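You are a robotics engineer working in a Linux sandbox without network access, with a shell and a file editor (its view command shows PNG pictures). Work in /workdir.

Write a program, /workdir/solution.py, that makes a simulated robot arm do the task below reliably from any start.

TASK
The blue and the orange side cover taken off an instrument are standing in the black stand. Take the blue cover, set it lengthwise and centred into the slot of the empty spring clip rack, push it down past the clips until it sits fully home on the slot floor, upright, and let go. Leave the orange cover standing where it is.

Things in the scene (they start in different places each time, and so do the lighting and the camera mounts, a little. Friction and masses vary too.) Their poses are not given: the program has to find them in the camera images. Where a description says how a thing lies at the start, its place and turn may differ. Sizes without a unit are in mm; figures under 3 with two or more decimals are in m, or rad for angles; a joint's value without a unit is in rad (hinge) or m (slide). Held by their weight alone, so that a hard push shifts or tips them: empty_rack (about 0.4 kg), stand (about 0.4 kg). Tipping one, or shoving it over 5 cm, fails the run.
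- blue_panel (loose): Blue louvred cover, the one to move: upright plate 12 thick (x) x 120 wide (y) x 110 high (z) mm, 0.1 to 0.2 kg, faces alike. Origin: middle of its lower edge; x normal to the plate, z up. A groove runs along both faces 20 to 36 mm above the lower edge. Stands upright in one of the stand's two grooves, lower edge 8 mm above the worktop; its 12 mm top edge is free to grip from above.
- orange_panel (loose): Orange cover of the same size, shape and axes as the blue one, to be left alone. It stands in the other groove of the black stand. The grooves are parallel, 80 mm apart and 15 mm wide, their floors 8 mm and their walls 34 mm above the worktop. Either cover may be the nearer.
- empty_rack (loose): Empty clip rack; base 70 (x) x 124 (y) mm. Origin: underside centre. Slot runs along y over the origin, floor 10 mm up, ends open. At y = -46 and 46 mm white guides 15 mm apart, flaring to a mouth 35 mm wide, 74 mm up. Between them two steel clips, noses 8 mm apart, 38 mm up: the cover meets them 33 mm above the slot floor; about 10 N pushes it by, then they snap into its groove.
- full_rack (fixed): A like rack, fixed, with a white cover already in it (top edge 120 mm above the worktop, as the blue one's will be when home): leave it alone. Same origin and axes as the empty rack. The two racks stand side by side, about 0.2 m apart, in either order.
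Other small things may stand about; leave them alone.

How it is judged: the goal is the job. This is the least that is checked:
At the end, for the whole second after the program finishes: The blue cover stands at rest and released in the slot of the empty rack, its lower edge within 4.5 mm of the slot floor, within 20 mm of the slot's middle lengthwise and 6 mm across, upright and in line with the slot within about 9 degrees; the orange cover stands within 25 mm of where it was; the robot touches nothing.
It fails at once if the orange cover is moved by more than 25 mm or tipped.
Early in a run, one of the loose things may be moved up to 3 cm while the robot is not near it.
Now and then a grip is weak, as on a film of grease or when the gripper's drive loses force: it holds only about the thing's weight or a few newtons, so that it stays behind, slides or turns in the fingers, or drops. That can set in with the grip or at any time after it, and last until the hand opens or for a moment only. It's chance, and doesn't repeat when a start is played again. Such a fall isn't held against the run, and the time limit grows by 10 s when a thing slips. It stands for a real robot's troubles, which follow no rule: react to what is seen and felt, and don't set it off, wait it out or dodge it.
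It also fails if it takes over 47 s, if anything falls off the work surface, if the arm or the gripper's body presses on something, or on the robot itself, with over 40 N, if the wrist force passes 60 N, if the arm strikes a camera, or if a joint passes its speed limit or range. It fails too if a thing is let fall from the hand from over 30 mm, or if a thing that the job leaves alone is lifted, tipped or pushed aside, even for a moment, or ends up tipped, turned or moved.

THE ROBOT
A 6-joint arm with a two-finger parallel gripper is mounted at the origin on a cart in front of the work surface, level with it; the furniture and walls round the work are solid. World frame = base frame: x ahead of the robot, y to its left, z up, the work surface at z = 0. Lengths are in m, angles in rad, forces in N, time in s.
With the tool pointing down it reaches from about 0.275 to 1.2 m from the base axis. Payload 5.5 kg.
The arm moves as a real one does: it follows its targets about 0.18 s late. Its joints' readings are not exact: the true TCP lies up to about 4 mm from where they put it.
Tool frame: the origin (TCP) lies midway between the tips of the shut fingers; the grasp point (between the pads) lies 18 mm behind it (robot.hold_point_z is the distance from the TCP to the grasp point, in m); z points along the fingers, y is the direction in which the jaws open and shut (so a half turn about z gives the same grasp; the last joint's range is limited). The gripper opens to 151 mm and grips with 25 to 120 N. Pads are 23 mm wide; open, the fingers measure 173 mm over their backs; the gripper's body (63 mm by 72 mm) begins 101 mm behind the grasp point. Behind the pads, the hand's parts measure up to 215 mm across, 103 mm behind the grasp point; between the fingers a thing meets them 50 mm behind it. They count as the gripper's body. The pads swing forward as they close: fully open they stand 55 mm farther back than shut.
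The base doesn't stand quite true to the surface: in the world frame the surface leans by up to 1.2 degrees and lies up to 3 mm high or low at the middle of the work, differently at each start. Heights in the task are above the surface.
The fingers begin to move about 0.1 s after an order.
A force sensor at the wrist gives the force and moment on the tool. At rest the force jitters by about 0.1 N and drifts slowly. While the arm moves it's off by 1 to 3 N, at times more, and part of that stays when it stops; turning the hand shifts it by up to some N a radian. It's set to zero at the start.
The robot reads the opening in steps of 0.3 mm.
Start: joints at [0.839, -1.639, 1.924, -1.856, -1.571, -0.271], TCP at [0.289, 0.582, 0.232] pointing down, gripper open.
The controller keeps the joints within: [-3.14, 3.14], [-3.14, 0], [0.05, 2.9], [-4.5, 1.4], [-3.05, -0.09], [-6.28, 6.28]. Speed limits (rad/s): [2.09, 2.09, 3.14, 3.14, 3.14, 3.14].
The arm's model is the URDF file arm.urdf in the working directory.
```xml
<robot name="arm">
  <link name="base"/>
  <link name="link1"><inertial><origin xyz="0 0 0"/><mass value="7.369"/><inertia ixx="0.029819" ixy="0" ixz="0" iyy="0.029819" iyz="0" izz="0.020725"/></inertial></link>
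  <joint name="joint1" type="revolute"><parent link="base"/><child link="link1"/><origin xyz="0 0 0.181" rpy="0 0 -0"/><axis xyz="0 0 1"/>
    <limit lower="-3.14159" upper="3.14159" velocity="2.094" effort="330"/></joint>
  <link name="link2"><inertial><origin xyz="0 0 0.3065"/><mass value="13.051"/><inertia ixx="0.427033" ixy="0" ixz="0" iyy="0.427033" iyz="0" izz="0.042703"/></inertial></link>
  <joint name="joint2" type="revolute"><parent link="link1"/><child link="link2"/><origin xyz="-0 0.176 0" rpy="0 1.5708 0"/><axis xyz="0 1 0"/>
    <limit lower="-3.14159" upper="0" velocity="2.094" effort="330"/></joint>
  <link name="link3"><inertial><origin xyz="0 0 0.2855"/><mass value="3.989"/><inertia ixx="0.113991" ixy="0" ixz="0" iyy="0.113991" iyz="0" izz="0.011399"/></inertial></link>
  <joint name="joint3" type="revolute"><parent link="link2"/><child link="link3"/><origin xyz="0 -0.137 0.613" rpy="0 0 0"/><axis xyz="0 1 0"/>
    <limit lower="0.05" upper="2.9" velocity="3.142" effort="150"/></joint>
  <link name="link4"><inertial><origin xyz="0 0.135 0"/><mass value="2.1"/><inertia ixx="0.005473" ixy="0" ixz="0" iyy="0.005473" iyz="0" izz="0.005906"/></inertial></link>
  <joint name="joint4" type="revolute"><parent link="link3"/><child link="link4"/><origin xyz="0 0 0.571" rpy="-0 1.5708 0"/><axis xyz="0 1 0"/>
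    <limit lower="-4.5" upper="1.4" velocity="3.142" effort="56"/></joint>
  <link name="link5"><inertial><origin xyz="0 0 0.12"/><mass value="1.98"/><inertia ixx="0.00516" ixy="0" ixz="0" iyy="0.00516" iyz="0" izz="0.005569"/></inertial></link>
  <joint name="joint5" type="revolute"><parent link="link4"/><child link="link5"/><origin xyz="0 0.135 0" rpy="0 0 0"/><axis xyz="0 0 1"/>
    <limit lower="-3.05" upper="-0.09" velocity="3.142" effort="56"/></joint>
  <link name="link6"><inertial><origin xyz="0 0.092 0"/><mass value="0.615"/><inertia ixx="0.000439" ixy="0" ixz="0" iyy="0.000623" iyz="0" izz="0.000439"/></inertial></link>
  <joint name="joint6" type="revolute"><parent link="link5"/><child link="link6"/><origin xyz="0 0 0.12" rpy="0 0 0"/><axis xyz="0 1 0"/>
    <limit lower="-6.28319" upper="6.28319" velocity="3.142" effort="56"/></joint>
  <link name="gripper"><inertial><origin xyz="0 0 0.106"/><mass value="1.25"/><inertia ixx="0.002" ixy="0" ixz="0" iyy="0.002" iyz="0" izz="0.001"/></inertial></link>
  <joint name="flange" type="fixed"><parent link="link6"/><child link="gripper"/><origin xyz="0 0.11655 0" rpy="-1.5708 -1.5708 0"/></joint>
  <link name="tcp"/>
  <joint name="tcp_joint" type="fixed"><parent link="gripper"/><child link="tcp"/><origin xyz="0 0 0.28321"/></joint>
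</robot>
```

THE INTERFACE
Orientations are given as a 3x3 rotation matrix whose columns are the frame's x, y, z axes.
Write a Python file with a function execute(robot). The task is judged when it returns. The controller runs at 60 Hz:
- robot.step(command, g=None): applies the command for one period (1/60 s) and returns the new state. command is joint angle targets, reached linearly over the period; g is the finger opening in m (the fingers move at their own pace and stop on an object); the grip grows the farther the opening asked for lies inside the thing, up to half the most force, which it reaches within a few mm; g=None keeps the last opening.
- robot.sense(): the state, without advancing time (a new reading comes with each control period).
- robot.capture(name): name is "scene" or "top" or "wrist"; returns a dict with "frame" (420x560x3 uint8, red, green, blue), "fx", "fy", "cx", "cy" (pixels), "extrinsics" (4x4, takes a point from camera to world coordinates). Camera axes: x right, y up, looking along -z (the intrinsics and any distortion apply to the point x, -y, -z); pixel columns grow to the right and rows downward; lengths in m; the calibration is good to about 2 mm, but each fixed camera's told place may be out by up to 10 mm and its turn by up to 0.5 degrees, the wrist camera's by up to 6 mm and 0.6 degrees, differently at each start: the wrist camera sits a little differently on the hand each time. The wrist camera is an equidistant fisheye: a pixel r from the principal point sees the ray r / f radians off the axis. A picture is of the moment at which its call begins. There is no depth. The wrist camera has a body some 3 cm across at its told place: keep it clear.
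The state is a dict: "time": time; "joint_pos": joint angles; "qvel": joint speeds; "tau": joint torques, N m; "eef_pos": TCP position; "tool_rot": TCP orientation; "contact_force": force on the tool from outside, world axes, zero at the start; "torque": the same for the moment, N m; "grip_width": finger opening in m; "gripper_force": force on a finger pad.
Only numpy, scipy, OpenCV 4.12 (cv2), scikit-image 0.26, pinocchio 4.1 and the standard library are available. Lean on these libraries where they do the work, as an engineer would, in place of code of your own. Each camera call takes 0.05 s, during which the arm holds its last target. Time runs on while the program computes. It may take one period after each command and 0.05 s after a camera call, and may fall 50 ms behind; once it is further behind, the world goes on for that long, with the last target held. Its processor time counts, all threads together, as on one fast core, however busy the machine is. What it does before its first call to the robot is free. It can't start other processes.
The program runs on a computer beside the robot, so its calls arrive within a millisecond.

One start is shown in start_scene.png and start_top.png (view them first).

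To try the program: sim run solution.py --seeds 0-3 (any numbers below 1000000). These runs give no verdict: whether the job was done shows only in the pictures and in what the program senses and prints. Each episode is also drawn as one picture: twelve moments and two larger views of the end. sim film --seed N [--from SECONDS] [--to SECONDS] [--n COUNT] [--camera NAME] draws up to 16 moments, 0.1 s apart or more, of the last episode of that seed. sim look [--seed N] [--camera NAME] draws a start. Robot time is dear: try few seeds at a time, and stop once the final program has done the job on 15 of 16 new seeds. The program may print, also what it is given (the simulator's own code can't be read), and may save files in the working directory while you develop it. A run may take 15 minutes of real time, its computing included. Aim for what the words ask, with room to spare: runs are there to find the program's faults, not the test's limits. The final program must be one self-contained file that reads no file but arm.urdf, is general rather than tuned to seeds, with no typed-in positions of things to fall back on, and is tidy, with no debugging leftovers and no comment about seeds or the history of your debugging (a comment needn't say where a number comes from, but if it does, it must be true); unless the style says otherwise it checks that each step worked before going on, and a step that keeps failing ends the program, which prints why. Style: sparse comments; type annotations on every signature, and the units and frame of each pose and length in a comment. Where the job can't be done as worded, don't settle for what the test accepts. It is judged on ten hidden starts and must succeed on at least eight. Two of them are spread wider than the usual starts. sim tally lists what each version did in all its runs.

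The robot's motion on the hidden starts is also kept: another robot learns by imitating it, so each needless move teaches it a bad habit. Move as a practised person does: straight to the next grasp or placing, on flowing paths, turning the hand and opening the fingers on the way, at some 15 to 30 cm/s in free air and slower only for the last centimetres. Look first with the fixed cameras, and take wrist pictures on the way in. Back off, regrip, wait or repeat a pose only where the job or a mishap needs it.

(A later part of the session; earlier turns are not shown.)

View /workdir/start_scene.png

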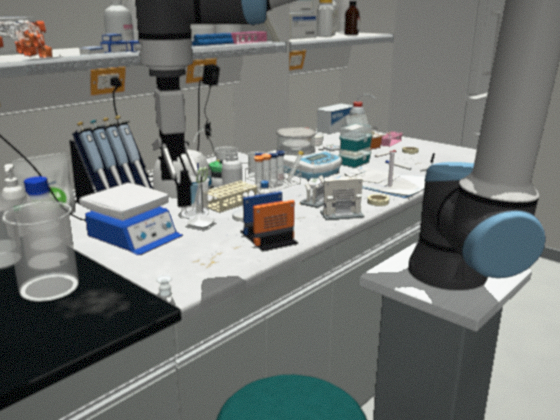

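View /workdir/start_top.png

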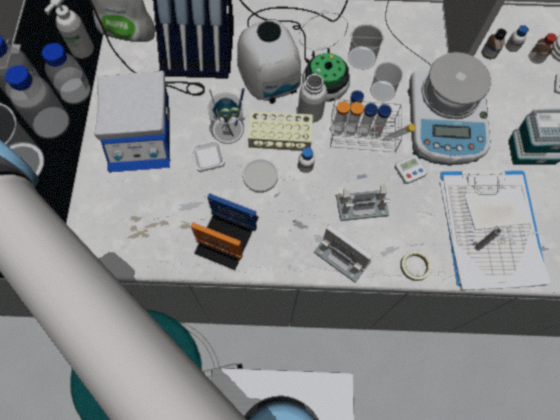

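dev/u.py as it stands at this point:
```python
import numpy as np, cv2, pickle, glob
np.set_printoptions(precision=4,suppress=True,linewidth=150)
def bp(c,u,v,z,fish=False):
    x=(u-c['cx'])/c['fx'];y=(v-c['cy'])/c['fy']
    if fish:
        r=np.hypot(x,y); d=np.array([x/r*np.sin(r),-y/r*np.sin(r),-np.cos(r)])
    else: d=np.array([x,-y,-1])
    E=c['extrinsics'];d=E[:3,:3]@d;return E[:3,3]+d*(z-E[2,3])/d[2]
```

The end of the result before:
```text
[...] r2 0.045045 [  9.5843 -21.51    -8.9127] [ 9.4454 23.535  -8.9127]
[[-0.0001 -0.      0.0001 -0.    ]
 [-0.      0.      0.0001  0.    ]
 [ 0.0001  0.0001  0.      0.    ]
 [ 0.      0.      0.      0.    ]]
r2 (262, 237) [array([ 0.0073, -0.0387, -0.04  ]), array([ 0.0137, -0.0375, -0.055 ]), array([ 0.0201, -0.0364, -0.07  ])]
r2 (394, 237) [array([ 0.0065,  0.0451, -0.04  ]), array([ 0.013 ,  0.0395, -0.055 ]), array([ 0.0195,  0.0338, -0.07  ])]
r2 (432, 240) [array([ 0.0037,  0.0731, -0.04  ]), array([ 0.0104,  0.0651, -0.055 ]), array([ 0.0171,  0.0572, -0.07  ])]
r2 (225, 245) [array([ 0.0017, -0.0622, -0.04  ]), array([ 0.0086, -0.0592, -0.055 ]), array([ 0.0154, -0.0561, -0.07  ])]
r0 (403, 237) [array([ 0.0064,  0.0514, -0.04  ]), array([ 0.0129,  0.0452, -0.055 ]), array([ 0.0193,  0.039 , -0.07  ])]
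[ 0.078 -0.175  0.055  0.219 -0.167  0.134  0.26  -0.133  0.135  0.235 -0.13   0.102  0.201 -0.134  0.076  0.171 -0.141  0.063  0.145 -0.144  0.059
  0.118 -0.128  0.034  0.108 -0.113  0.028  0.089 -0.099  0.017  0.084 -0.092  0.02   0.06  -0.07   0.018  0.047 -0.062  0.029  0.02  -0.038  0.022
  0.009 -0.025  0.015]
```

```bash
cd /workdir; python3 -c "
import sys;sys.path.insert(0,'dev')
from u import *
sh,log=pickle.load(open('data/p1.pkl','rb'))
S={t:c for t,s,c in sh}
def cr(f,u,v,r=90):
    f=cv2.copyMakeBorder(f,100,100,100,100,0)[v-r+100:v+r+100,u-r+100:u+r+100].astype('f4')
    b=(f[...,2]-f[...,0])/(f[...,2]+f[...,0]+20)
    return np.vstack([cv2.resize(x.astype('u1'),(480,480),interpolation=cv2.INTER_CUBIC) for x in (np.clip(f[...,::-1]*2,0,255),np.dstack([np.clip(b*400,0,255)]*3))])
cv2.imwrite('dev/m.png',np.hstack([cr(S['b16']['frame'],280,200),cr(S['mid']['frame'],340,260),cr(S['r4']['frame'],60,180),cr(sh[1][2]['frame'],255,215,40)]))
print(S['b16']['frame'][200,285:322]);print(sh[0][2]['frame'][205:235,214])
"
```

View /workdir/dev/m.png

```text
[[ 17  17  18]
 [ 16  15  16]
 [ 14  14  12]
 [ 15  16  16]
 [ 17  15  18]
 [ 23  21  22]
 [ 30  28  28]
 [ 27  25  26]
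 [ 31  29  30]
 [ 28  25  27]
 [ 29  29  32]
 [ 37  39  46]
 [ 40  52  73]
 [ 38  65 105]
 [ 45  78 131]
 [ 47  84 141]
 [ 48  85 144]
 [ 48  85 144]
 [ 48  85 144]
 [ 50  87 146]
 [ 48  85 144]
 [ 50  88 145]
 [ 48  85 143]
 [ 48  85 143]
 [ 50  87 144]
 [ 47  84 141]
 [ 43  76 128]
 [ 35  58  93]
 [ 29  37  51]
 [ 28  28  29]
 [ 27  25  27]
 [ 27  27  28]
 [ 30  28  29]
 [ 31  30  31]
 [ 29  28  29]
 [ 26  26  26]
 [ 30  29  29]]
[[184 183 181]
 [184 184 184]
 [187 185 184]
 [172 174 178]
 [116 128 159]
 [ 63  93 147]
 [ 51  90 147]
 [ 50  87 146]
 [ 44  75 131]
 [ 34  58  98]
 [ 25  44  75]
 [ 21  42  71]
 [ 29  47  71]
 [ 34  45  68]
 [ 31  42  57]
 [ 29  41  56]
 [ 30  38  49]
 [ 31  39  51]
 [ 32  42  60]
 [ 32  42  54]
 [ 34  42  59]
 [ 38  41  52]
 [ 37  36  39]
 [ 21  21  25]
 [ 15  20  16]
 [  6   8  10]
 [ 20  23  23]
 [ 30  30  32]
 [ 31  33  32]
 [ 29  27  31]]
```

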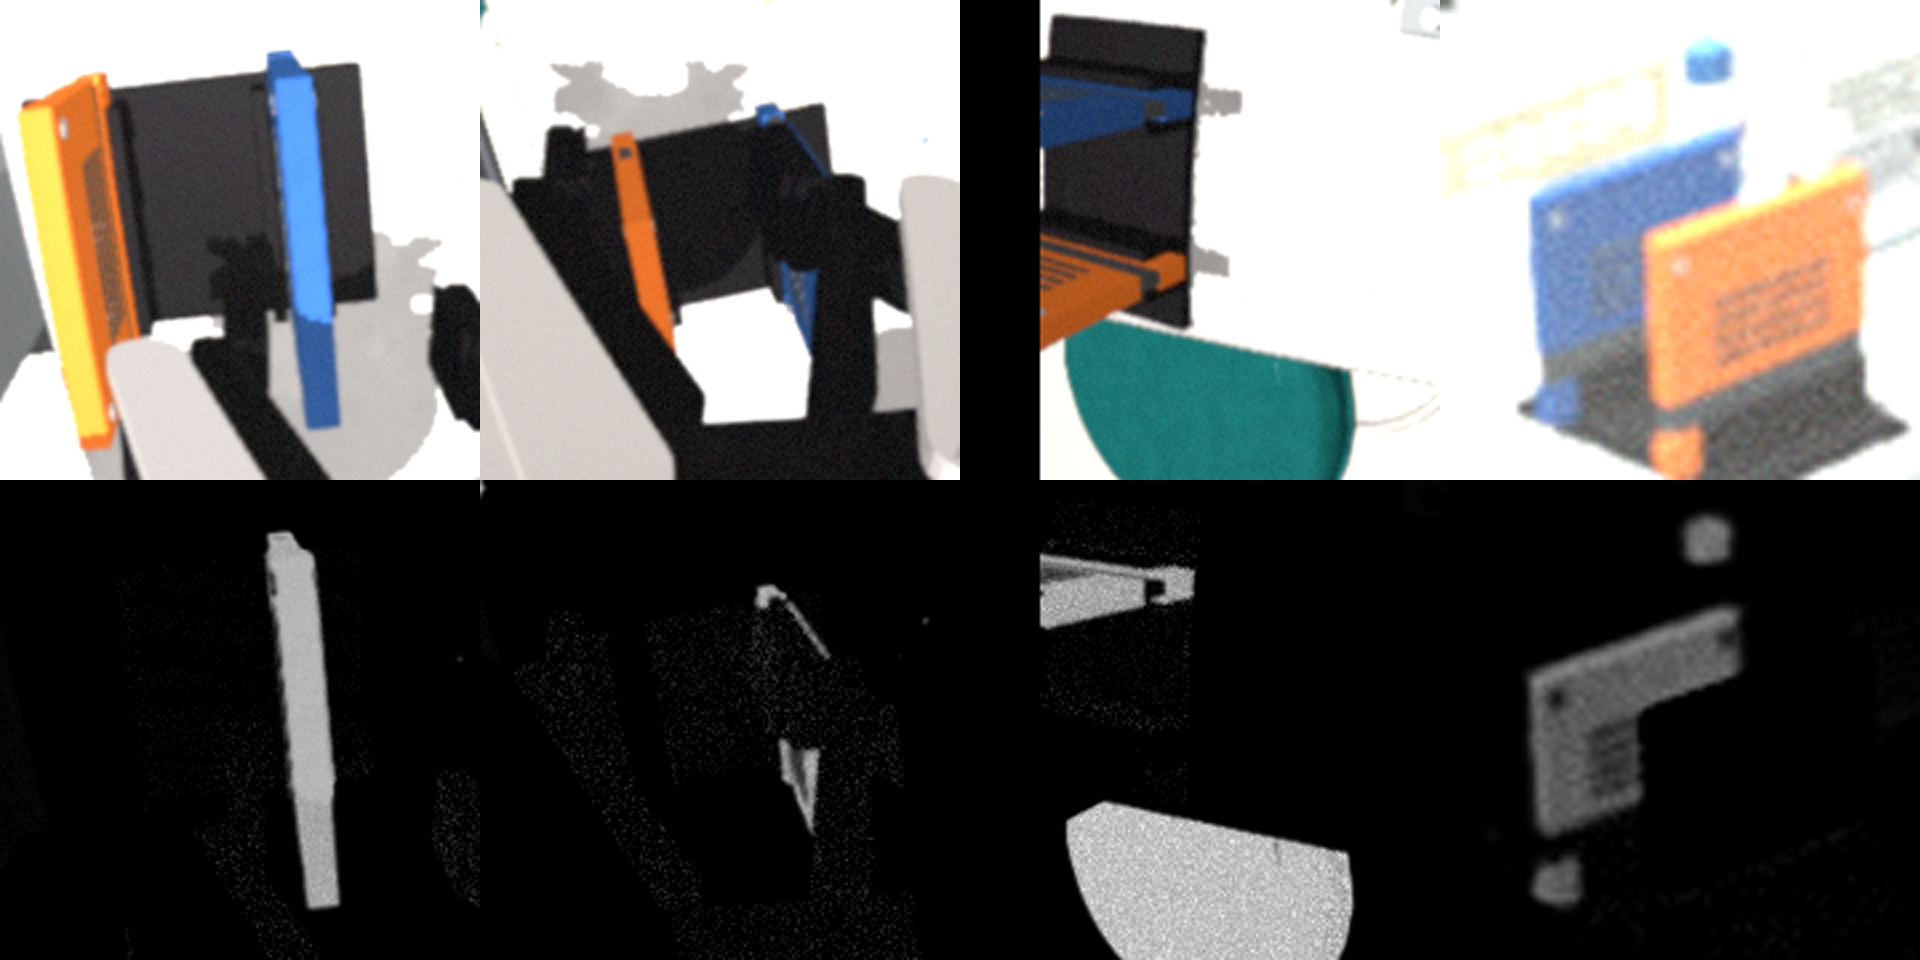

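```bash
cd /workdir; cat > dev/a_head.py <<'E'
"""Take the blue cover from the stand and press it home in the empty clip rack.

Units are m, rad, s and N. A pose is a 4x4 matrix, in the world frame unless noted.
"""
from __future__ import annotations

import itertools
import time
from dataclasses import dataclass
from typing import Any, Callable, Sequence

import cv2
import numpy as np
import pinocchio as pin
from scipy.optimize import least_squares
from skimage.measure import find_contours

Array = np.ndarray
Part = tuple[int, Array]  # material number, corners of a convex solid (m, object frame)
Pace = Callable[[], None]  # called during long computations to keep the arm moving

cv2.setNumThreads(1)

PERIOD = 1 / 60  # s
CAPTURE_TIME = 0.05  # s
WORK_CENTRE, WORK_HALF = (0.56, 0.0), (0.32, 0.56)  # m, world xy: the area that is searched

# m, cover frame
THICK, WIDE, HIGH = 0.012, 0.120, 0.110
GROOVE = (0.020, 0.036)
# m above the worktop
STAND_FLOOR, STAND_WALL = 0.008, 0.034
SLOT_FLOOR, CLIP_MEET, MOUTH = 0.010, 0.043, 0.074
STAND_PITCH = 0.080  # m between the stand's grooves

OPEN_TIP = (0.0115, -0.055)  # m, tool x and z of the open fingertips' corners on the camera's side


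class Failure(Exception):
    """A step cannot be done; ends the program."""


# ---------------------------------------------------------------- geometry

def pose(xyz: Sequence[float] = (0, 0, 0), turn: Sequence[float] = (0, 0, 0)) -> Array:
    """Pose from a position (m) and a rotation vector (rad), in the caller's frame."""
    out = np.eye(4)
    out[:3, :3] = pin.exp3(np.asarray(turn, float))
    out[:3, 3] = xyz
    return out


def nudged(base: Array, step: Array) -> Array:
    """The pose moved by step[:3] (m) and turned by step[3:] (rad), in its own frame."""
    return base @ pose(step[:3], step[3:])


def apply(frame: Array, points: Array) -> Array:
    return np.asarray(points) @ frame[:3, :3].T + frame[:3, 3]


def yaw_of(frame: Array) -> float:
    """Heading (rad, world) of a cover or rack, taken from its y axis."""
    return float(np.arctan2(-frame[0, 1], frame[1, 1]))


def facing(frame: Array, along: Array) -> Array:
    """The pose or its half turn about z, whichever has its y axis nearer to `along`."""
    return frame if frame[:3, 1] @ along >= 0 else frame @ pose(turn=(0, 0, np.pi))


def prism(profile: Sequence[tuple[float, float]], y0: float, y1: float) -> Array:
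    """Corners of an xz profile drawn out along y (m, object frame)."""
    return np.array([(x, y, z) for x, z in profile for y in (y0, y1)])


def plate(z0: float, z1: float) -> Array:
    """Corners of the part of a cover between two heights (m, cover frame)."""
    return prism([(x, z) for x in (-THICK / 2, THICK / 2) for z in (z0, z1)], -WIDE / 2, WIDE / 2)


BASE, GUIDE, STEEL, WHITE = range(4)


def rack_layers(full: bool) -> list[list[Part]]:
    """A rack's solids, in layers from the bottom up; the figures are mm in the rack frame."""
    base = [(BASE, prism([(-35, 0), (35, 0), (35, 10), (-35, 10)], -62, 62))]
    flat, tall = [], []
    ring = 5.2 * np.array([(np.cos(a), np.sin(a), 0) for a in np.arange(8) * np.pi / 4])
    for side in np.array([[1, 1, 1], [-1, 1, 1]]):
        flat.append((STEEL, side * prism([(12, 11), (28.5, 11)], -28.8, 28.8)))
        tall.append((STEEL, side * prism([(12, 10), (4, 39), (10.5, 56), (12.5, 56)], -25, 25)))
        for y in (-46, 46):
            flat.append((STEEL, side * (ring + (27.4, y, 11))))
            post = [(7.5, 10), (13.7, 10), (13.7, 56), (7.5, 56)]
            flare = [(7.5, 56.6), (11, 52), (24, 70.3), (20.5, 75)]
            tall += [(GUIDE, side * prism(p, y - 7.8, y + 7.8)) for p in (post, flare)]
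    layers = [[(k, v / 1000) for k, v in layer] for layer in (base, flat, tall)]
    if full:
        layers[2].append((WHITE, plate(SLOT_FLOOR, SLOT_FLOOR + HIGH)))
    return layers


RACKS = {full: rack_layers(full) for full in (False, True)}
COVER_BLOCKS = [plate(GROOVE[1], HIGH), plate(0, GROOVE[0])]  # the coloured parts of a cover


# ---------------------------------------------------------------- pictures

@dataclass
class View:
    """A picture with its calibration. `camera` is the camera's pose, `hand` the TCP's."""
    rgb: Array
    focal: Array
    centre: Array
    camera: Array
    fisheye: bool
    hand: Array

    @property
    def eye(self) -> Array:
        return self.camera[:3, 3]

    def project(self, points: Array) -> Array:
        """Pixels of points (m, world)."""
        d = (points - self.eye) @ self.camera[:3, :3] * (1, -1, -1)
        r = np.hypot(d[..., 0], d[..., 1]) + 1e-12
        scale = np.arctan2(r, d[..., 2]) / r if self.fisheye else 1 / d[..., 2]
        return self.centre + self.focal * d[..., :2] * scale[..., None]

    def rays(self, pixels: Array) -> Array:
        """Unit directions (world) seen by pixels."""
        xy = (pixels - self.centre) / self.focal
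        r = np.hypot(xy[..., 0], xy[..., 1])[..., None] + 1e-12
        angle = r if self.fisheye else np.arctan(r)
        d = np.concatenate([xy / r * np.sin(angle), np.cos(angle)], -1)
        return d * (1, -1, -1) @ self.camera[:3, :3].T


class Plan:
    """A picture redrawn on a level plane: rows along world x, columns along world y."""

    def __init__(self, view: View, centre: Sequence[float], half: Sequence[float], cell: float) -> None:
        """centre (xyz), half (half size in x and y) and cell (pixel size): m, world."""
        self.eye, self.centre, self.cell = view.eye, np.array(centre, float), cell
        self.radius = np.round(np.array(half) / cell).astype(int)
        x, y = np.meshgrid(*(np.arange(-r, r + 1) * cell for r in self.radius), indexing="ij")
        pixels = view.project(self.centre + np.dstack([x, y, 0 * x])).astype(np.float32)
        self.rgb = cv2.remap(view.rgb, pixels, None, cv2.INTER_LINEAR).astype(np.float32)

    def place(self, index: Sequence[float]) -> Array:
        """The point (m, world) at a row and column."""
        return self.centre + np.append((np.array(index) - self.radius) * self.cell, 0)

    def draw(self, layers: list[list[Part]], frame: Array, radius: Sequence[int]) -> Array:
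        """Share of each pixel round the plan's centre that each material covers."""
        fine, radius = 3, np.array(radius)
        size = 2 * radius + 1
        canvas = np.zeros((*size * fine, 4), np.uint8)
        eye = (self.eye - frame[:3, 3]) @ frame[:3, :3]
        for layer in layers:
            # Things beyond the plane x = 0 first, then what is in it, then the near ones.
            for material, corners in sorted(layer, key=lambda p: p[1][:, 0].sum() * eye[0]):
                d = apply(frame, corners) - self.eye
                xy = (self.eye - self.centre + d * (self.centre[2] - self.eye[2]) / d[:, 2:])[:, :2]
                at = ((xy / self.cell + radius + 0.5) * fine - 0.5)[:, ::-1]
                hull = cv2.convexHull(np.round(at * 16).astype(np.int32))
                cv2.fillConvexPoly(canvas, hull, [255 * (k == material) for k in range(4)], shift=4)
        shares = cv2.resize(canvas, tuple(size[::-1].tolist()), interpolation=cv2.INTER_AREA)
        return cv2.GaussianBlur(shares.astype(np.float32) / 255, (0, 0), 0.8)


def blueness(rgb: Array) -> Array:
    """Above 0.5 on the blue cover, in light or shade."""
    r, g, b = cv2.split(rgb.astype(np.float32))
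    return np.clip(np.minimum(b - r, 2 * (b - g)) / (0.55 * b + 14), 0, 1)


def orangeness(rgb: Array) -> Array:
    r, g, b = cv2.split(rgb.astype(np.float32))
    return np.clip(np.minimum(r - b, 2 * (r - g)) / (0.8 * r + 14), 0, 1)


def tints(rgb: Array) -> Array:
    """Log blue-yellow, green-magenta and brightness against the median; shadows change only the last."""
    r, g, b = cv2.split(np.log(cv2.GaussianBlur(rgb, (0, 0), 0.6) + 2))
    out = np.dstack([(b - r) / 1.41, (2 * g - r - b) / 2.45, (r + g + b) / 3])
    return out - np.median(out[::3, ::3], axis=(0, 1))


def fit(residual: Callable[[Array], Array], spread: Array, probe: Array, rounds: int, **options: Any) -> Array:
    """The small motion (see nudged) that best explains a picture, given its prior spread."""
    free = np.flatnonzero(spread)
    basis = np.eye(6)[free] * probe

    def costs(x: Array) -> Array:
        step = x @ basis
        return np.append(residual(step), step[free] / spread[free])

    def slopes(x: Array) -> Array:
        return np.array([costs(x + d) - costs(x - d) for d in np.eye(len(x)) / 2]).T

    return least_squares(costs, np.zeros(len(free)), slopes, max_nfev=rounds, ftol=1e-3, **options).x @ basis


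def calibrate_wrist(view: View, opening: float) -> Array:
    """Correction (camera frame) to the told wrist camera pose, from the wide open fingertips."""
    value = cv2.GaussianBlur(view.rgb.max(axis=2), (0, 0), 0.6)
    tips, seen, reach = [], [], 22
    for side in (-1, 1):
        tip = apply(view.hand, (OPEN_TIP[0], side * opening / 2, OPEN_TIP[1]))
        u, v = np.round(view.project(tip)).astype(int) - reach
        window = value[v:v + 2 * reach, u:u + 2 * reach]
        outline = max(find_contours(window, 50), key=len, default=np.zeros((1, 2)))[:, ::-1]
        corner = outline[np.argmin(outline @ (side, 1))]
        inner_edge = window[:int(corner[1]) + 2, 0 if side > 0 else -1]
        if min(window[0].min(), inner_edge.min()) > 50 and len(outline) > reach:  # clear background
            tips.append(tip)
            seen.append(corner + (u, v))
    if not tips:
        return np.eye(4)

    def residual(step: Array) -> Array:
        moved = View(view.rgb, view.focal, view.centre, nudged(view.camera, step), True, view.hand)
        return (moved.project(np.array(tips)) - seen).ravel() / 0.5

    return nudged(np.eye(4), fit(residual, np.repeat([0.003, 0.005], 3), np.full(6, 1e-3), 10))


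# ---------------------------------------------------------------- finding the covers

def cover_outline(view: View, guess: Array, margin: int, colour: Callable[[Array], Array]) -> Array:
    """Rays (world) along the edge of the coloured patches within `margin` pixels of the guess."""
    hull = cv2.convexHull(view.project(apply(guess, plate(0, HIGH))).astype(np.int32))
    near = np.zeros(view.rgb.shape[:2], np.uint8)
    cv2.fillConvexPoly(near, hull, 1)
    cv2.polylines(near, [hull], True, 1, 2 * margin)
    u, v, w, h = cv2.boundingRect(near)
    if min(w, h) < 3:
        return np.zeros((0, 3))
    level = colour(cv2.GaussianBlur(view.rgb[v:v + h, u:u + w], (0, 0), 0.5))
    lines = [c for c in find_contours(level, 0.5, mask=near[v:v + h, u:u + w] > 0) if len(c) > 15]
    pixels = np.vstack(lines + [np.zeros((0, 2))])[:, ::-1] + (u, v)
    return view.rays(pixels[::1 + len(pixels) // 300])


def outline_gaps(view: View, rays: Array, cover: Array) -> Array:
    """How many pixels each ray passes outside (+) or inside (-) the cover's outline."""
    gaps = []
    for block in COVER_BLOCKS:
        corners = apply(cover, block) - view.eye
        local = corners @ view.camera[:3, :3]
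        flat = (local[:, :2] / local[:, 2:]).astype(np.float32)
        rim = corners[cv2.convexHull(flat, returnPoints=False).ravel()]
        normals = np.cross(rim, np.roll(rim, 1, axis=0))
        normals /= np.linalg.norm(normals, axis=1, keepdims=True) + 1e-12
        normals *= -np.sign(normals @ corners.mean(axis=0))[:, None]
        gaps.append((rays @ normals.T).max(axis=1))
    return np.minimum(*gaps) * view.focal[0]


def fit_cover(views: Sequence[View], guess: Array, spread: Sequence[float], pace: Pace, margin: int = 8,
              colour: Callable[[Array], Array] = blueness) -> tuple[Array, float]:
    """Cover pose fitted to its outline, and the share of the outline that agrees with it.

    spread: how far the guess may be out (m and rad, cover frame, about the cover's middle).
    """
    outlines = [cover_outline(view, guess, margin, colour) for view in views]
    if sum(map(len, outlines)) < 20:
        return guess, 0.0
    middle, back = guess @ pose((0, 0, HIGH / 2)), pose((0, 0, -HIGH / 2))

    def gaps(step: Array) -> Array:
        pace()
        cover = nudged(middle, step) @ back
        return np.concatenate([outline_gaps(v, rays, cover) for v, rays in zip(views, outlines)])

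    def residual(step: Array) -> Array:
        gap = gaps(step)
        soft = np.where(gap > 0, 2.5, 0.8)  # edges inside the outline may belong to something in front
        return 0.5 * np.sign(gap) * soft * np.sqrt(np.log1p((gap / soft) ** 2))

    step = fit(residual, np.array(spread), np.repeat([2e-4, 3e-3], 3), 15, x_scale=10.0)
    return nudged(middle, step) @ back, float(np.mean(np.abs(gaps(step)) < 1.5))


def match_covers(plan: Plan, covers: list[tuple[Callable[[Array], Array], float]], height: float,
                 yaws: Array, pace: Pace) -> tuple[Array, float]:
    """Best place on a plan for upright covers, each given as (colour, offset in m along the first one's x)."""
    levels = np.dstack([np.where(colour(plan.rgb) > 0.5, 1, -0.3) for colour, _ in covers]).astype(np.float32)
    layers = [[(k, COVER_BLOCKS[0] + (offset, 0, 0)) for k, (_, offset) in enumerate(covers)]]
    radius = [int((0.085 + covers[-1][1]) / plan.cell)] * 2
    best = (plan.centre, -np.inf)
    for yaw in yaws:
        pace()
        shares = plan.draw(layers, pose((*plan.centre[:2], height), (0, 0, yaw)), radius)[..., :len(covers)]
        halo = cv2.dilate(shares, np.ones((5, 5))).reshape(shares.shape)
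        scores = cv2.matchTemplate(levels, 1.5 * shares - 0.5 * halo, cv2.TM_CCORR) / shares.sum()
        index = np.unravel_index(scores.argmax(), scores.shape)
        if scores[index] > best[1]:
            best = (pose((*plan.place(np.add(index, radius))[:2], height), (0, 0, yaw)), float(scores[index]))
    return best


def find_covers(view: View, pace: Pace) -> tuple[Array, Array] | None:
    """Poses of the blue and the orange cover in the stand, from a fixed camera."""
    plan = Plan(view, (*WORK_CENTRE, 0.09), WORK_HALF, 0.004)
    count, _, stats, centres = cv2.connectedComponentsWithStats((orangeness(plan.rgb) > 0.5).astype(np.uint8))
    for patch in 1 + np.argsort(-stats[1:count, cv2.CC_STAT_AREA])[:2]:
        near = Plan(view, plan.place(centres[patch, ::-1]), (0.28, 0.28), 0.005)
        pair = [(blueness, 0.0), (orangeness, STAND_PITCH)]
        blue, score = match_covers(near, pair, STAND_FLOOR, np.radians(np.arange(0, 360, 10)), pace)
        if score > 0.3:
            spread = (0.02, 0.02, 0, 0, 0, 0.15)
            orange = fit_cover([view], blue @ pose((STAND_PITCH, 0, 0)), spread, pace, 5, orangeness)[0]
            return fit_cover([view], blue, spread, pace, 5)[0], orange
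    return None


def sight_cover(view: View, guess: Array, reach: float, pace: Pace) -> Array | None:
    """Pose of the standing blue cover from the wrist camera, within `reach` (m) of the guess."""
    plan = Plan(view, apply(guess, (0, 0, HIGH)), (0.09 + reach,) * 2, 0.002)
    yaws = yaw_of(guess) + np.radians(np.arange(-12, 13, 4))
    cover, score = match_covers(plan, [(blueness, 0.0)], guess[2, 3], yaws, pace)
    cover, agreement = fit_cover([view], cover, (0.01, 0.01, 0.005, 0.005, 0.01, 0.1), pace)
    return cover if score > 0.05 and agreement > 0.4 else None


# ---------------------------------------------------------------- finding the racks

# Typical tints of the base, guides, steel and white cover against the worktop.
RACK_TINTS = np.array([[0.06, 0.0, -0.35], [-0.04, 0.01, -0.2], [0.035, -0.015, -0.35], [-0.04, 0.01, -0.2]],
                      np.float32)


def rack_features(plan: Plan, shading: float) -> tuple[Array, Array]:
    """Tints with brightness weighted by `shading`, and a mask of the pixels that could be rack or worktop."""
    features = tints(plan.rgb)
    plain = (np.abs(features[..., :2]).max(axis=2) < 0.16) & (plan.rgb.max(axis=2) > 28)
    return (features * (1, 1, shading)).astype(np.float32), cv2.erode(plain.astype(np.uint8), np.ones((3, 3))) > 0


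def match_rack(plan: Plan, full: bool, yaws: Array, shading: float, pace: Pace) -> tuple[Array, Array]:
    """For each place on the plan, the best correlation with a rack and the yaw (rad) that gives it."""
    features, plain = rack_features(plan, shading)
    features[~plain] = 0
    radius = [int(0.085 / plan.cell)] * 2
    scores = []
    for yaw in yaws:
        pace()
        shares = plan.draw(RACKS[full], pose((*plan.centre[:2], 0), (0, 0, yaw)), radius)
        template = shares @ (RACK_TINTS * np.float32([1, 1, shading]))
        scores.append(cv2.matchTemplate(features, template, cv2.TM_CCOEFF_NORMED))
    return np.pad(np.max(scores, axis=0), radius[0]), np.pad(yaws[np.argmax(scores, axis=0)], radius[0])


def fit_rack(view: View, guess: Array, full: bool, cell: float, shading: float, lift: float,
             pace: Pace) -> tuple[Array, float]:
    """Rack pose fitted with each material's colour left free, and the share of variance explained.

    cell: pixel size (m); lift: how far the guess's height may be out (m).
    """
    plan = Plan(view, apply(guess, (0, 0, 0.03)), (0.095, 0.095), cell)
    features, plain = rack_features(plan, shading)
    drawn = plan.draw(RACKS[full], guess, plan.radius).sum(axis=2) > 0.5
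    used = np.flatnonzero(plain & (cv2.distanceTransform((~drawn).astype(np.uint8), cv2.DIST_L2, 3) < 0.012 / cell))
    if len(used) * cell ** 2 < 0.003:
        return guess, 0.0
    seen = features.reshape(-1, 3)[used, :3 if shading else 2].astype(float)
    seen -= seen.mean(axis=0)

    def colours(step: Array) -> tuple[Array, Array]:
        pace()
        shares = plan.draw(RACKS[full], nudged(guess, step), plan.radius).reshape(-1, 4)[used].astype(float)
        shares -= shares.mean(axis=0)
        tint = np.linalg.solve(shares.T @ shares + np.eye(4), shares.T @ seen)
        return tint, shares @ tint - seen

    step = fit(lambda s: colours(s)[1].ravel() / 0.04, np.array([0.02, 0.02, lift, 0, 0, 0.2]),
               cell * np.array([1, 1, 4, 1, 1, 20]), 7)
    tint, misfit = colours(step)
    guides_yellower = tint[BASE, 0] - tint[GUIDE, 0] > 0.03
    return nudged(guess, step), float(1 - np.sum(misfit ** 2) / np.sum(seen ** 2)) * guides_yellower


def find_racks(view: View, pace: Pace) -> tuple[Array, Array] | None:
    """Poses of the empty and the full rack, from the top camera."""
    shading = 0.08
    plan = Plan(view, (*WORK_CENTRE, 0.03), WORK_HALF, 0.005)
    found = {False: [], True: []}
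    for full in found:
        scores, yaws = match_rack(plan, full, np.radians(np.arange(-90, 90, 10)), shading, pace)
        for _ in range(3):
            index = np.unravel_index(scores.argmax(), scores.shape)
            guess = pose((*plan.place(index)[:2], 0), (0, 0, yaws[index]))
            found[full].append(fit_rack(view, guess, full, 0.003, shading, 0, pace))
            cv2.circle(scores, (int(index[1]), int(index[0])), int(0.06 / plan.cell), 0, -1)
    pairs = [(a + b, empty, full) for (empty, a), (full, b) in itertools.product(*found.values())
             if min(a, b) > 0.25 and 0.11 < np.linalg.norm(empty[:2, 3] - full[:2, 3]) < 0.4]
    return max(pairs, key=lambda p: p[0])[1:] if pairs else None


def sight_rack(view: View, guess: Array, reach: float, pace: Pace) -> Array | None:
    """Pose of the empty rack from the wrist camera, within `reach` (m) of the guess."""
    if reach:
        plan = Plan(view, apply(guess, (0, 0, 0.03)), (0.085 + reach,) * 2, 0.0025)
        scores, yaws = match_rack(plan, False, yaw_of(guess) + np.radians(np.arange(-15, 16, 5)), 0, pace)
        index = np.unravel_index(scores.argmax(), scores.shape)
        guess = pose((*plan.place(index)[:2], guess[2, 3]), (0, 0, yaws[index]))
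    rack, explained = fit_rack(view, guess, False, 0.0015, 0, 0.005, pace)
    return rack if explained > 0.45 else None
E
cat > dev/t1.py <<'E'
import sys;sys.path.insert(0,'dev')
from u import *
from a_head import *
def mk(s,c,fish):
    T=np.eye(4);T[:3,:3]=s['tool_rot'];T[:3,3]=s['eef_pos']
    return View(c['frame'],np.array([c['fx'],c['fy']]),np.array([c['cx'],c['cy']]),c['extrinsics'].copy(),fish,T)
def P(T): return None if T is None else np.r_[T[:3,3]*1e3,np.degrees(yaw_of(T))].round(1)
no=lambda:None
def tm(f,*a):
    t=time.process_time();r=f(*a);print('   ',f.__name__,round((time.process_time()-t)*1e3),'ms');return r
if __name__=='__main__':
    sh,log=pickle.load(open('data/p1.pkl','rb'))
    S={t:mk(s,c,True) for t,s,c in sh};top=mk(*sh[0][1:],False);sc=mk(*sh[1][1:],False)
    b,o=tm(find_covers,top,no);print(P(b),P(o));print([P(x) for x in find_covers(sc,no)])
    e,f=tm(find_racks,top,no);print(P(e),P(f))
    C=tm(calibrate_wrist,S['start'],.1507);print(C[:3,3],pin.log3(C[:3,:3]))
    for v in S.values(): v.camera=v.camera@C
    for t in('mid','b23','b16','b19'): print(t,P(tm(sight_cover,S[t],facing(b,(0,1,0)),.055,no)))
    for t in('r0','r1','r2','r3','r4','r5','r6'): print(t,P(tm(sight_rack,S[t],e,.055,no)))
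E
python3 dev/t1.py
(for s in $(seq 6 29); do sim look --seed $s --camera top; done) | tail -1
```

```text
    find_covers 97 ms
[482.6 201.9   8.  173.3] [403.8 207.6   8.  175.6]
[array([ 459.7,  200.8,    8. , -176.8]), array([383.2, 203.9,   8. , 178.3])]
    find_racks 312 ms
[ 442.1 -171.2    0.    14. ] [544.8 -32.5   0.   -3.7]
    calibrate_wrist 9 ms
[-0.0011  0.0038 -0.0038] [ 0.0021  0.0006 -0.0042]
    sight_cover 25 ms
mid None
    sight_cover 24 ms
b23 [467.9 202.7   4.   -3.4]
    sight_cover 22 ms
b16 [468.7 202.9   5.1  -3.4]
    sight_cover 24 ms
b19 [468.3 202.7   9.2  -3.1]
    sight_rack 277 ms
r0 None
    sight_rack 270 ms
r1 [ 436.7 -185.3  -10.3   14.7]
    sight_rack 271 ms
r2 [ 437.3 -185.    -9.7   14.6]
    sight_rack 270 ms
r3 [ 437.4 -183.7   -8.2   14.6]
    sight_rack 527 ms
r4 [ 436.6 -183.1   -9.3   15.3]
    sight_rack 370 ms
r5 [ 435.6 -183.3   -8.1   15.5]
    sight_rack 324 ms
r6 [ 439.4 -184.4   -7.9   14.6]
picture: /workdir/pics/look_31.png
```

```bash
cd /workdir; cat > dev/t2.py <<'E'
from t1 import *
import a_head
s,d=pickle.load(open(glob.glob('data/start*')[0],'rb'))
out=[]
orig=a_head.fit_rack;rec=[]
def fr(*a):
    r=orig(*a);rec.append(round(r[1],2));return r
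a_head.fit_rack=fr
for i in [*range(1,7),*range(8,32)]:
    c=dict(d['top']);im=cv2.imread(f'pics/look_{i}.png');c['frame']=im[...,::-1].copy();v=mk(s,c,False);rec.clear()
    cv=find_covers(v,no);r=find_racks(v,no)
    print(i,cv and P(cv[0]),r and (P(r[0]),P(r[1])),rec)
    def dr(T,V,col): cv2.polylines(im,[cv2.convexHull(v.project(apply(T,V)).round().astype('i4'))],True,col)
    if cv: dr(cv[0],COVER_BLOCKS[0],(0,255,0));dr(cv[1],COVER_BLOCKS[0],(0,255,255))
    if r: dr(r[0],RACKS[False][0][0][1],(0,0,255));dr(r[1],RACKS[False][0][0][1],(255,0,0))
    out.append(im[100:300,90:480])
cv2.imwrite('dev/m.png',np.vstack([np.hstack(out[i:i+5]) for i in range(0,30,5)]))
E
python3 dev/t2.py; python3 -m cProfile -s tottime dev/t1.py | grep -A14 tottime
```

View /workdir/dev/m.png

```text
1 [482.6 201.9   8.  173.3] (array([ 442.1, -171.2,    0. ,   14. ]), array([544.8, -32.5,   0. ,  -3.7])) [np.float64(0.74), np.float64(0.47), np.float64(0.0), np.float64(0.62), np.float64(0.59), np.float64(0.55)]
2 [ 531.6  413.8    8.  -147.3] (array([507.9,  80.4,   0. , -12.4]), array([756.1,  38. ,   0. ,   0.7])) [np.float64(0.84), np.float64(0.55), np.float64(0.0), np.float64(0.65), np.float64(0.56), np.float64(0.65)]
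3 [580.8 213.9   8.  156.8] (array([ 591.3, -261.2,    0. ,   20.1]), array([742. ,  51.9,   0. ,  -0.5])) [np.float64(0.73), np.float64(0.48), np.float64(0.0), np.float64(0.55), np.float64(0.65), np.float64(0.55)]
4 [ 535.4  183.1    8.  -171.7] (array([624.2, -64.5,   0. ,  -9.6]), array([ 615.3, -233.5,    0. ,  -15.2])) [np.float64(0.79), np.float64(0.48), np.float64(0.0), np.float64(0.63), np.float64(0.57), np.float64(0.53)]
5 [547.6 199.9   8.  163.6] (array([ 637.9, -240.9,    0. ,   21. ]), array([717.4,  67.4,   0. ,   1.7])) [np.float64(0.71), np.float64(0.44), np.float64(0.45), np.float64(0.62), np.float64(0.63), np.float64(0.4)]
6 [445.  209.2   8.   -9.4] (array([551. , -50.7,   0. ,  -1.4]), array([703.8,  50.5,   0. ,  -7.5])) [np.float64(0.6), np.float64(0.44), np.float64(0.35), np.float64(0.58), np.float64(0.24), np.float64(0.54)]
8 [ 669.4  359.1    8.  -179.6] (array([ 538.1, -108.5,    0. ,  -20.9]), array([562. , 134.6,   0. ,   2.9])) [np.float64(0.76), np.float64(0.55), np.float64(0.0), np.float64(0.62), np.float64(0.53), np.float64(0.46)]
9 [534.9 262.8   8.  147.9] (array([456.6, -18. ,   0. , -29.9]), array([ 673.8, -250. ,    0. ,   27.6])) [np.float64(0.65), np.float64(0.4), np.float64(0.0), np.float64(0.0), np.float64(0.31), np.float64(0.0)]
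10 [409.5 309.2   8.   19.8] (array([ 644.5, -157.9,    0. ,   -6.8]), array([558.7,  34.6,   0. ,  27.4])) [np.float64(0.72), np.float64(0.33), np.float64(0.16), np.float64(0.54), np.float64(0.57), np.float64(0.6)]
11 [500.3 143.4   8.   -9.9] (array([ 639.3, -141.1,    0. ,  -10.9]), array([731.7,  23.4,   0. ,  -5.1])) [np.float64(0.74), np.float64(0.6), np.float64(0.0), np.float64(0.62), np.float64(0.65), np.float64(0.42)]
12 [526.5 142.2   8.  149.1] (array([ 660., -190.,    0.,  -10.]), array([457.6, -87. ,   0. , -27.5])) [np.float64(0.86), np.float64(0.49), np.float64(0.0), np.float64(0.7), np.float64(0.59), np.float64(0.61)]
13 [423.  194.8   8.  -20.8] (array([ 403.7, -278.8,    0. ,    5.8]), array([517.7, -76.2,   0. ,  16.8])) [np.float64(0.44), np.float64(0.77), np.float64(0.0), np.float64(0.72), np.float64(0.63), np.float64(0.69)]
14 [574.9 185.8   8.  171.2] (array([ 441.2, -156.4,    0. ,   -3.1]), array([733.4,  53.5,   0. ,  -2.4])) [np.float64(0.59), np.float64(0.39), np.float64(0.0), np.float64(0.72), np.float64(0.0), np.float64(0.0)]
15 [528.  194.8   8.  179.4] (array([ 554.3, -284.7,    0. ,   -1.3]), array([523.2, -95. ,   0. ,  -1.3])) [np.float64(0.81), np.float64(0.5), np.float64(0.0), np.float64(0.65), np.float64(0.62), np.float64(0.52)]
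16 [461.7 305.5   8.   29.8] (array([522.2,  -0.9,   0. , -10.3]), array([716.5,  22.4,   0. ,  -2.4])) [np.float64(0.84), np.float64(0.49), np.float64(0.0), np.float64(0.66), np.float64(0.52), np.float64(0.0)]
17 None (array([ 608.1, -252.8,    0. ,   -6.2]), array([729.2,   8.5,   0. ,  -2. ])) [np.float64(0.69), np.float64(0.47), np.float64(0.0), np.float64(0.68), np.float64(0.58), np.float64(0.58)]
18 [541.1 140.3   8.  166.1] (array([ 637.2, -112.6,    0. ,    5. ]), array([735.8,  26.6,   0. ,  -2. ])) [np.float64(0.62), np.float64(0.44), np.float64(0.48), np.float64(0.58), np.float64(0.45), np.float64(0.52)]
19 [437.1 262.3   8.    0.7] (array([ 653.2, -178.1,    0. ,    3.5]), array([743.1,  52.1,   0. ,   5.5])) [np.float64(0.8), np.float64(0.48), np.float64(0.0), np.float64(0.56), np.float64(0.58), np.float64(0.51)]
20 [466.5 254.2   8.  -29.4] (array([ 599.5, -208.7,    0. ,    7.6]), array([508.8, -43.4,   0. , -27.2])) [np.float64(0.72), np.float64(0.54), np.float64(0.0), np.float64(0.65), np.float64(0.58), np.float64(0.52)]
21 [622.3 348.4   8.  177.1] (array([456.3,  91.1,   0. ,  -2.8]), array([716.6,  55.1,   0. ,  -5.6])) [np.float64(0.74), np.float64(0.43), np.float64(0.0), np.float64(0.7), np.float64(0.61), np.float64(0.63)]
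22 [407.2 210.9   8.    8. ] (array([ 588.6, -191.4,    0. ,   16.5]), array([737.9,  76.9,   0. ,   2. ])) [np.float64(0.64), np.float64(0.34), np.float64(0.0), np.float64(0.66), np.float64(0.67), np.float64(0.0)]
23 [464.4 297.8   8.  -32.2] None [np.float64(0.0), np.float64(0.0), np.float64(0.0), np.float64(0.56), np.float64(0.49), np.float64(0.53)]
24 [484.8 229.6   8.   -0. ] (array([439.5, -77.2,   0. ,  -5.2]), array([717.7,   4.6,   0. ,  -1.6])) [np.float64(0.67), np.float64(0.43), np.float64(0.45), np.float64(0.68), np.float64(0.41), np.float64(0.74)]
25 [520.9 195.6   8.  154.5] (array([ 623.5, -187.4,    0. ,    2.2]), array([498.7, -60.6,   0. , -27.1])) [np.float64(0.81), np.float64(0.46), np.float64(0.0), np.float64(0.74), np.float64(0.57), np.float64(0.67)]
26 [ 526.8  181.6    8.  -171.8] (array([ 591. , -243.4,    0. ,  -21. ]), array([754.6,  -8.7,   0. ,   3. ])) [np.float64(0.63), np.float64(0.57), np.float64(0.0), np.float64(0.48), np.float64(0.0), np.float64(0.55)]
27 [ 523.9  121.6    8.  -176.1] (array([ 481.2, -159.7,    0. ,    4.2]), array([737.4,  67.7,   0. ,   0.8])) [np.float64(0.62), np.float64(0.51), np.float64(0.0), np.float64(0.7), np.float64(0.46), np.float64(0.41)]
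28 [438.  324.3   8.   23.2] (array([522.9,   6.3,   0. ,   0.3]), array([624.4, -74.3,   0. ,   3.4])) [np.float64(0.82), np.float64(0.46), np.float64(0.0), np.float64(0.68), np.float64(0.58), np.float64(0.51)]
29 [569.2 206.1   8.  169.1] (array([ 633.4, -222.9,    0. ,    9.4]), array([738.3,  39.2,   0. ,  -0.4])) [np.float64(0.67), np.float64(0.5), np.float64(0.0), np.float64(0.53), np.float64(0.47), np.float64(0.71)]
30 [500.5 416.4   8.  172.8] (array([477.7, 110.1,   0. , -10.1]), array([569.5, -51. ,   0. ,   0.7])) [np.float64(0.72), np.float64(0.56), np.float64(0.0), np.float64(0.65), np.float64(0.54), np.float64(0.0)]
31 [523.4 363.7   8.  164.6] (array([ 538.1, -298.2,    0. ,   12.9]), array([540. ,  90.1,   0. ,  15.6])) [np.float64(0.81), np.float64(0.56), np.float64(0.0), np.float64(0.66), np.float64(0.62), np.float64(0.39)]
   ncalls  tottime  percall  cumtime  percall filename:lineno(function)
      185    0.313    0.002    0.313    0.002 {matchTemplate}
      767    0.162    0.000    0.471    0.001 a_head.py:155(draw)
    91/87    0.132    0.001    0.137    0.002 {built-in method _imp.create_dynamic}
      767    0.105    0.000    0.105    0.000 {resize}
      117    0.101    0.001    0.102    0.001 common.py:325(evaluate_quadratic)
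    16151    0.088    0.000    0.088    0.000 {method 'reduce' of 'numpy.ufunc' objects}
      569    0.062    0.000    0.526    0.001 a_head.py:372(colours)
      501    0.057    0.000    0.057    0.000 {built-in method marshal.loads}
    12593    0.037    0.000    0.039    0.000 a_head.py:58(apply)
      798    0.037    0.000    0.037    0.000 {GaussianBlur}
    11653    0.036    0.000    0.036    0.000 {fillConvexPoly}
      501    0.028    0.000    0.085    0.000 <frozen importlib._bootstrap_external>:779(_compile_bytecode)
      117    0.024    0.000    0.024    0.000 a_head.py:124(project)
    16783    0.021    0.000    0.021    0.000 {method 'astype' of 'numpy.ndarray' objects}
```

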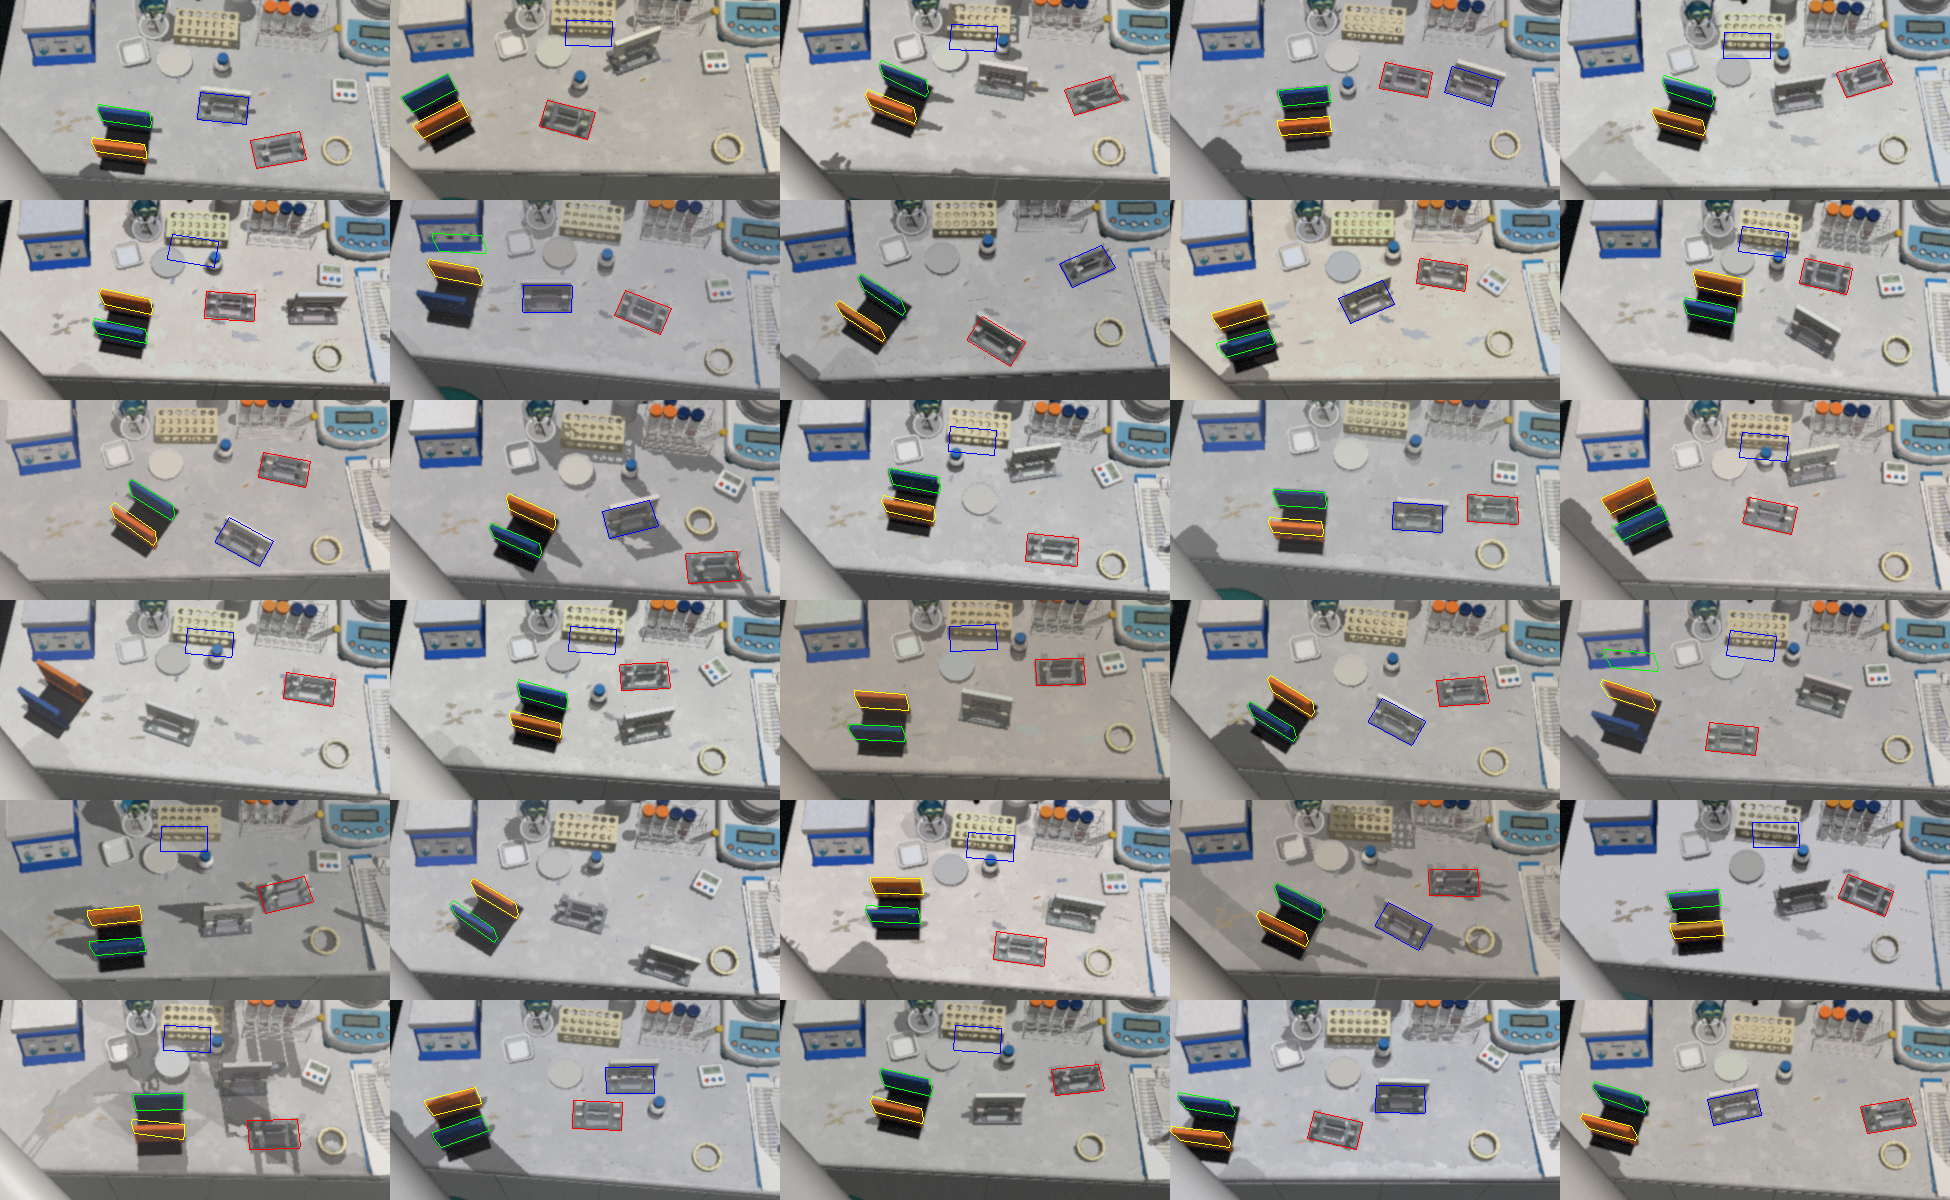

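```bash
cd /workdir; cat > dev/t3.py <<'E'
from t1 import *
s,d=pickle.load(open(glob.glob('data/start*')[0],'rb'))
out=[]
for i in [8,9,17,21,23,26,14,27]:
    c=dict(d['top']);im=cv2.imread(f'pics/look_{i}.png');c['frame']=im[...,::-1].copy();v=mk(s,c,False)
    p=Plan(v,(.56,0,.03),(.25,.5),.003);t=tints(p.rgb)
    a=np.dstack([128+t[...,0]*1200,128+t[...,1]*1200,128-t[...,0]*1200]);b=np.dstack([blueness(p.rgb),(p.rgb.max(2)<45)*.4,orangeness(p.rgb)])*255
    out.append(np.hstack([p.rgb[...,::-1],a,b])[::-1,::-1])
cv2.imwrite('dev/m.png',np.clip(np.hstack([np.vstack(out[:4]),np.vstack(out[4:])]),0,255).astype('u1'))
E
python3 dev/t3.py
```

View /workdir/dev/m.png

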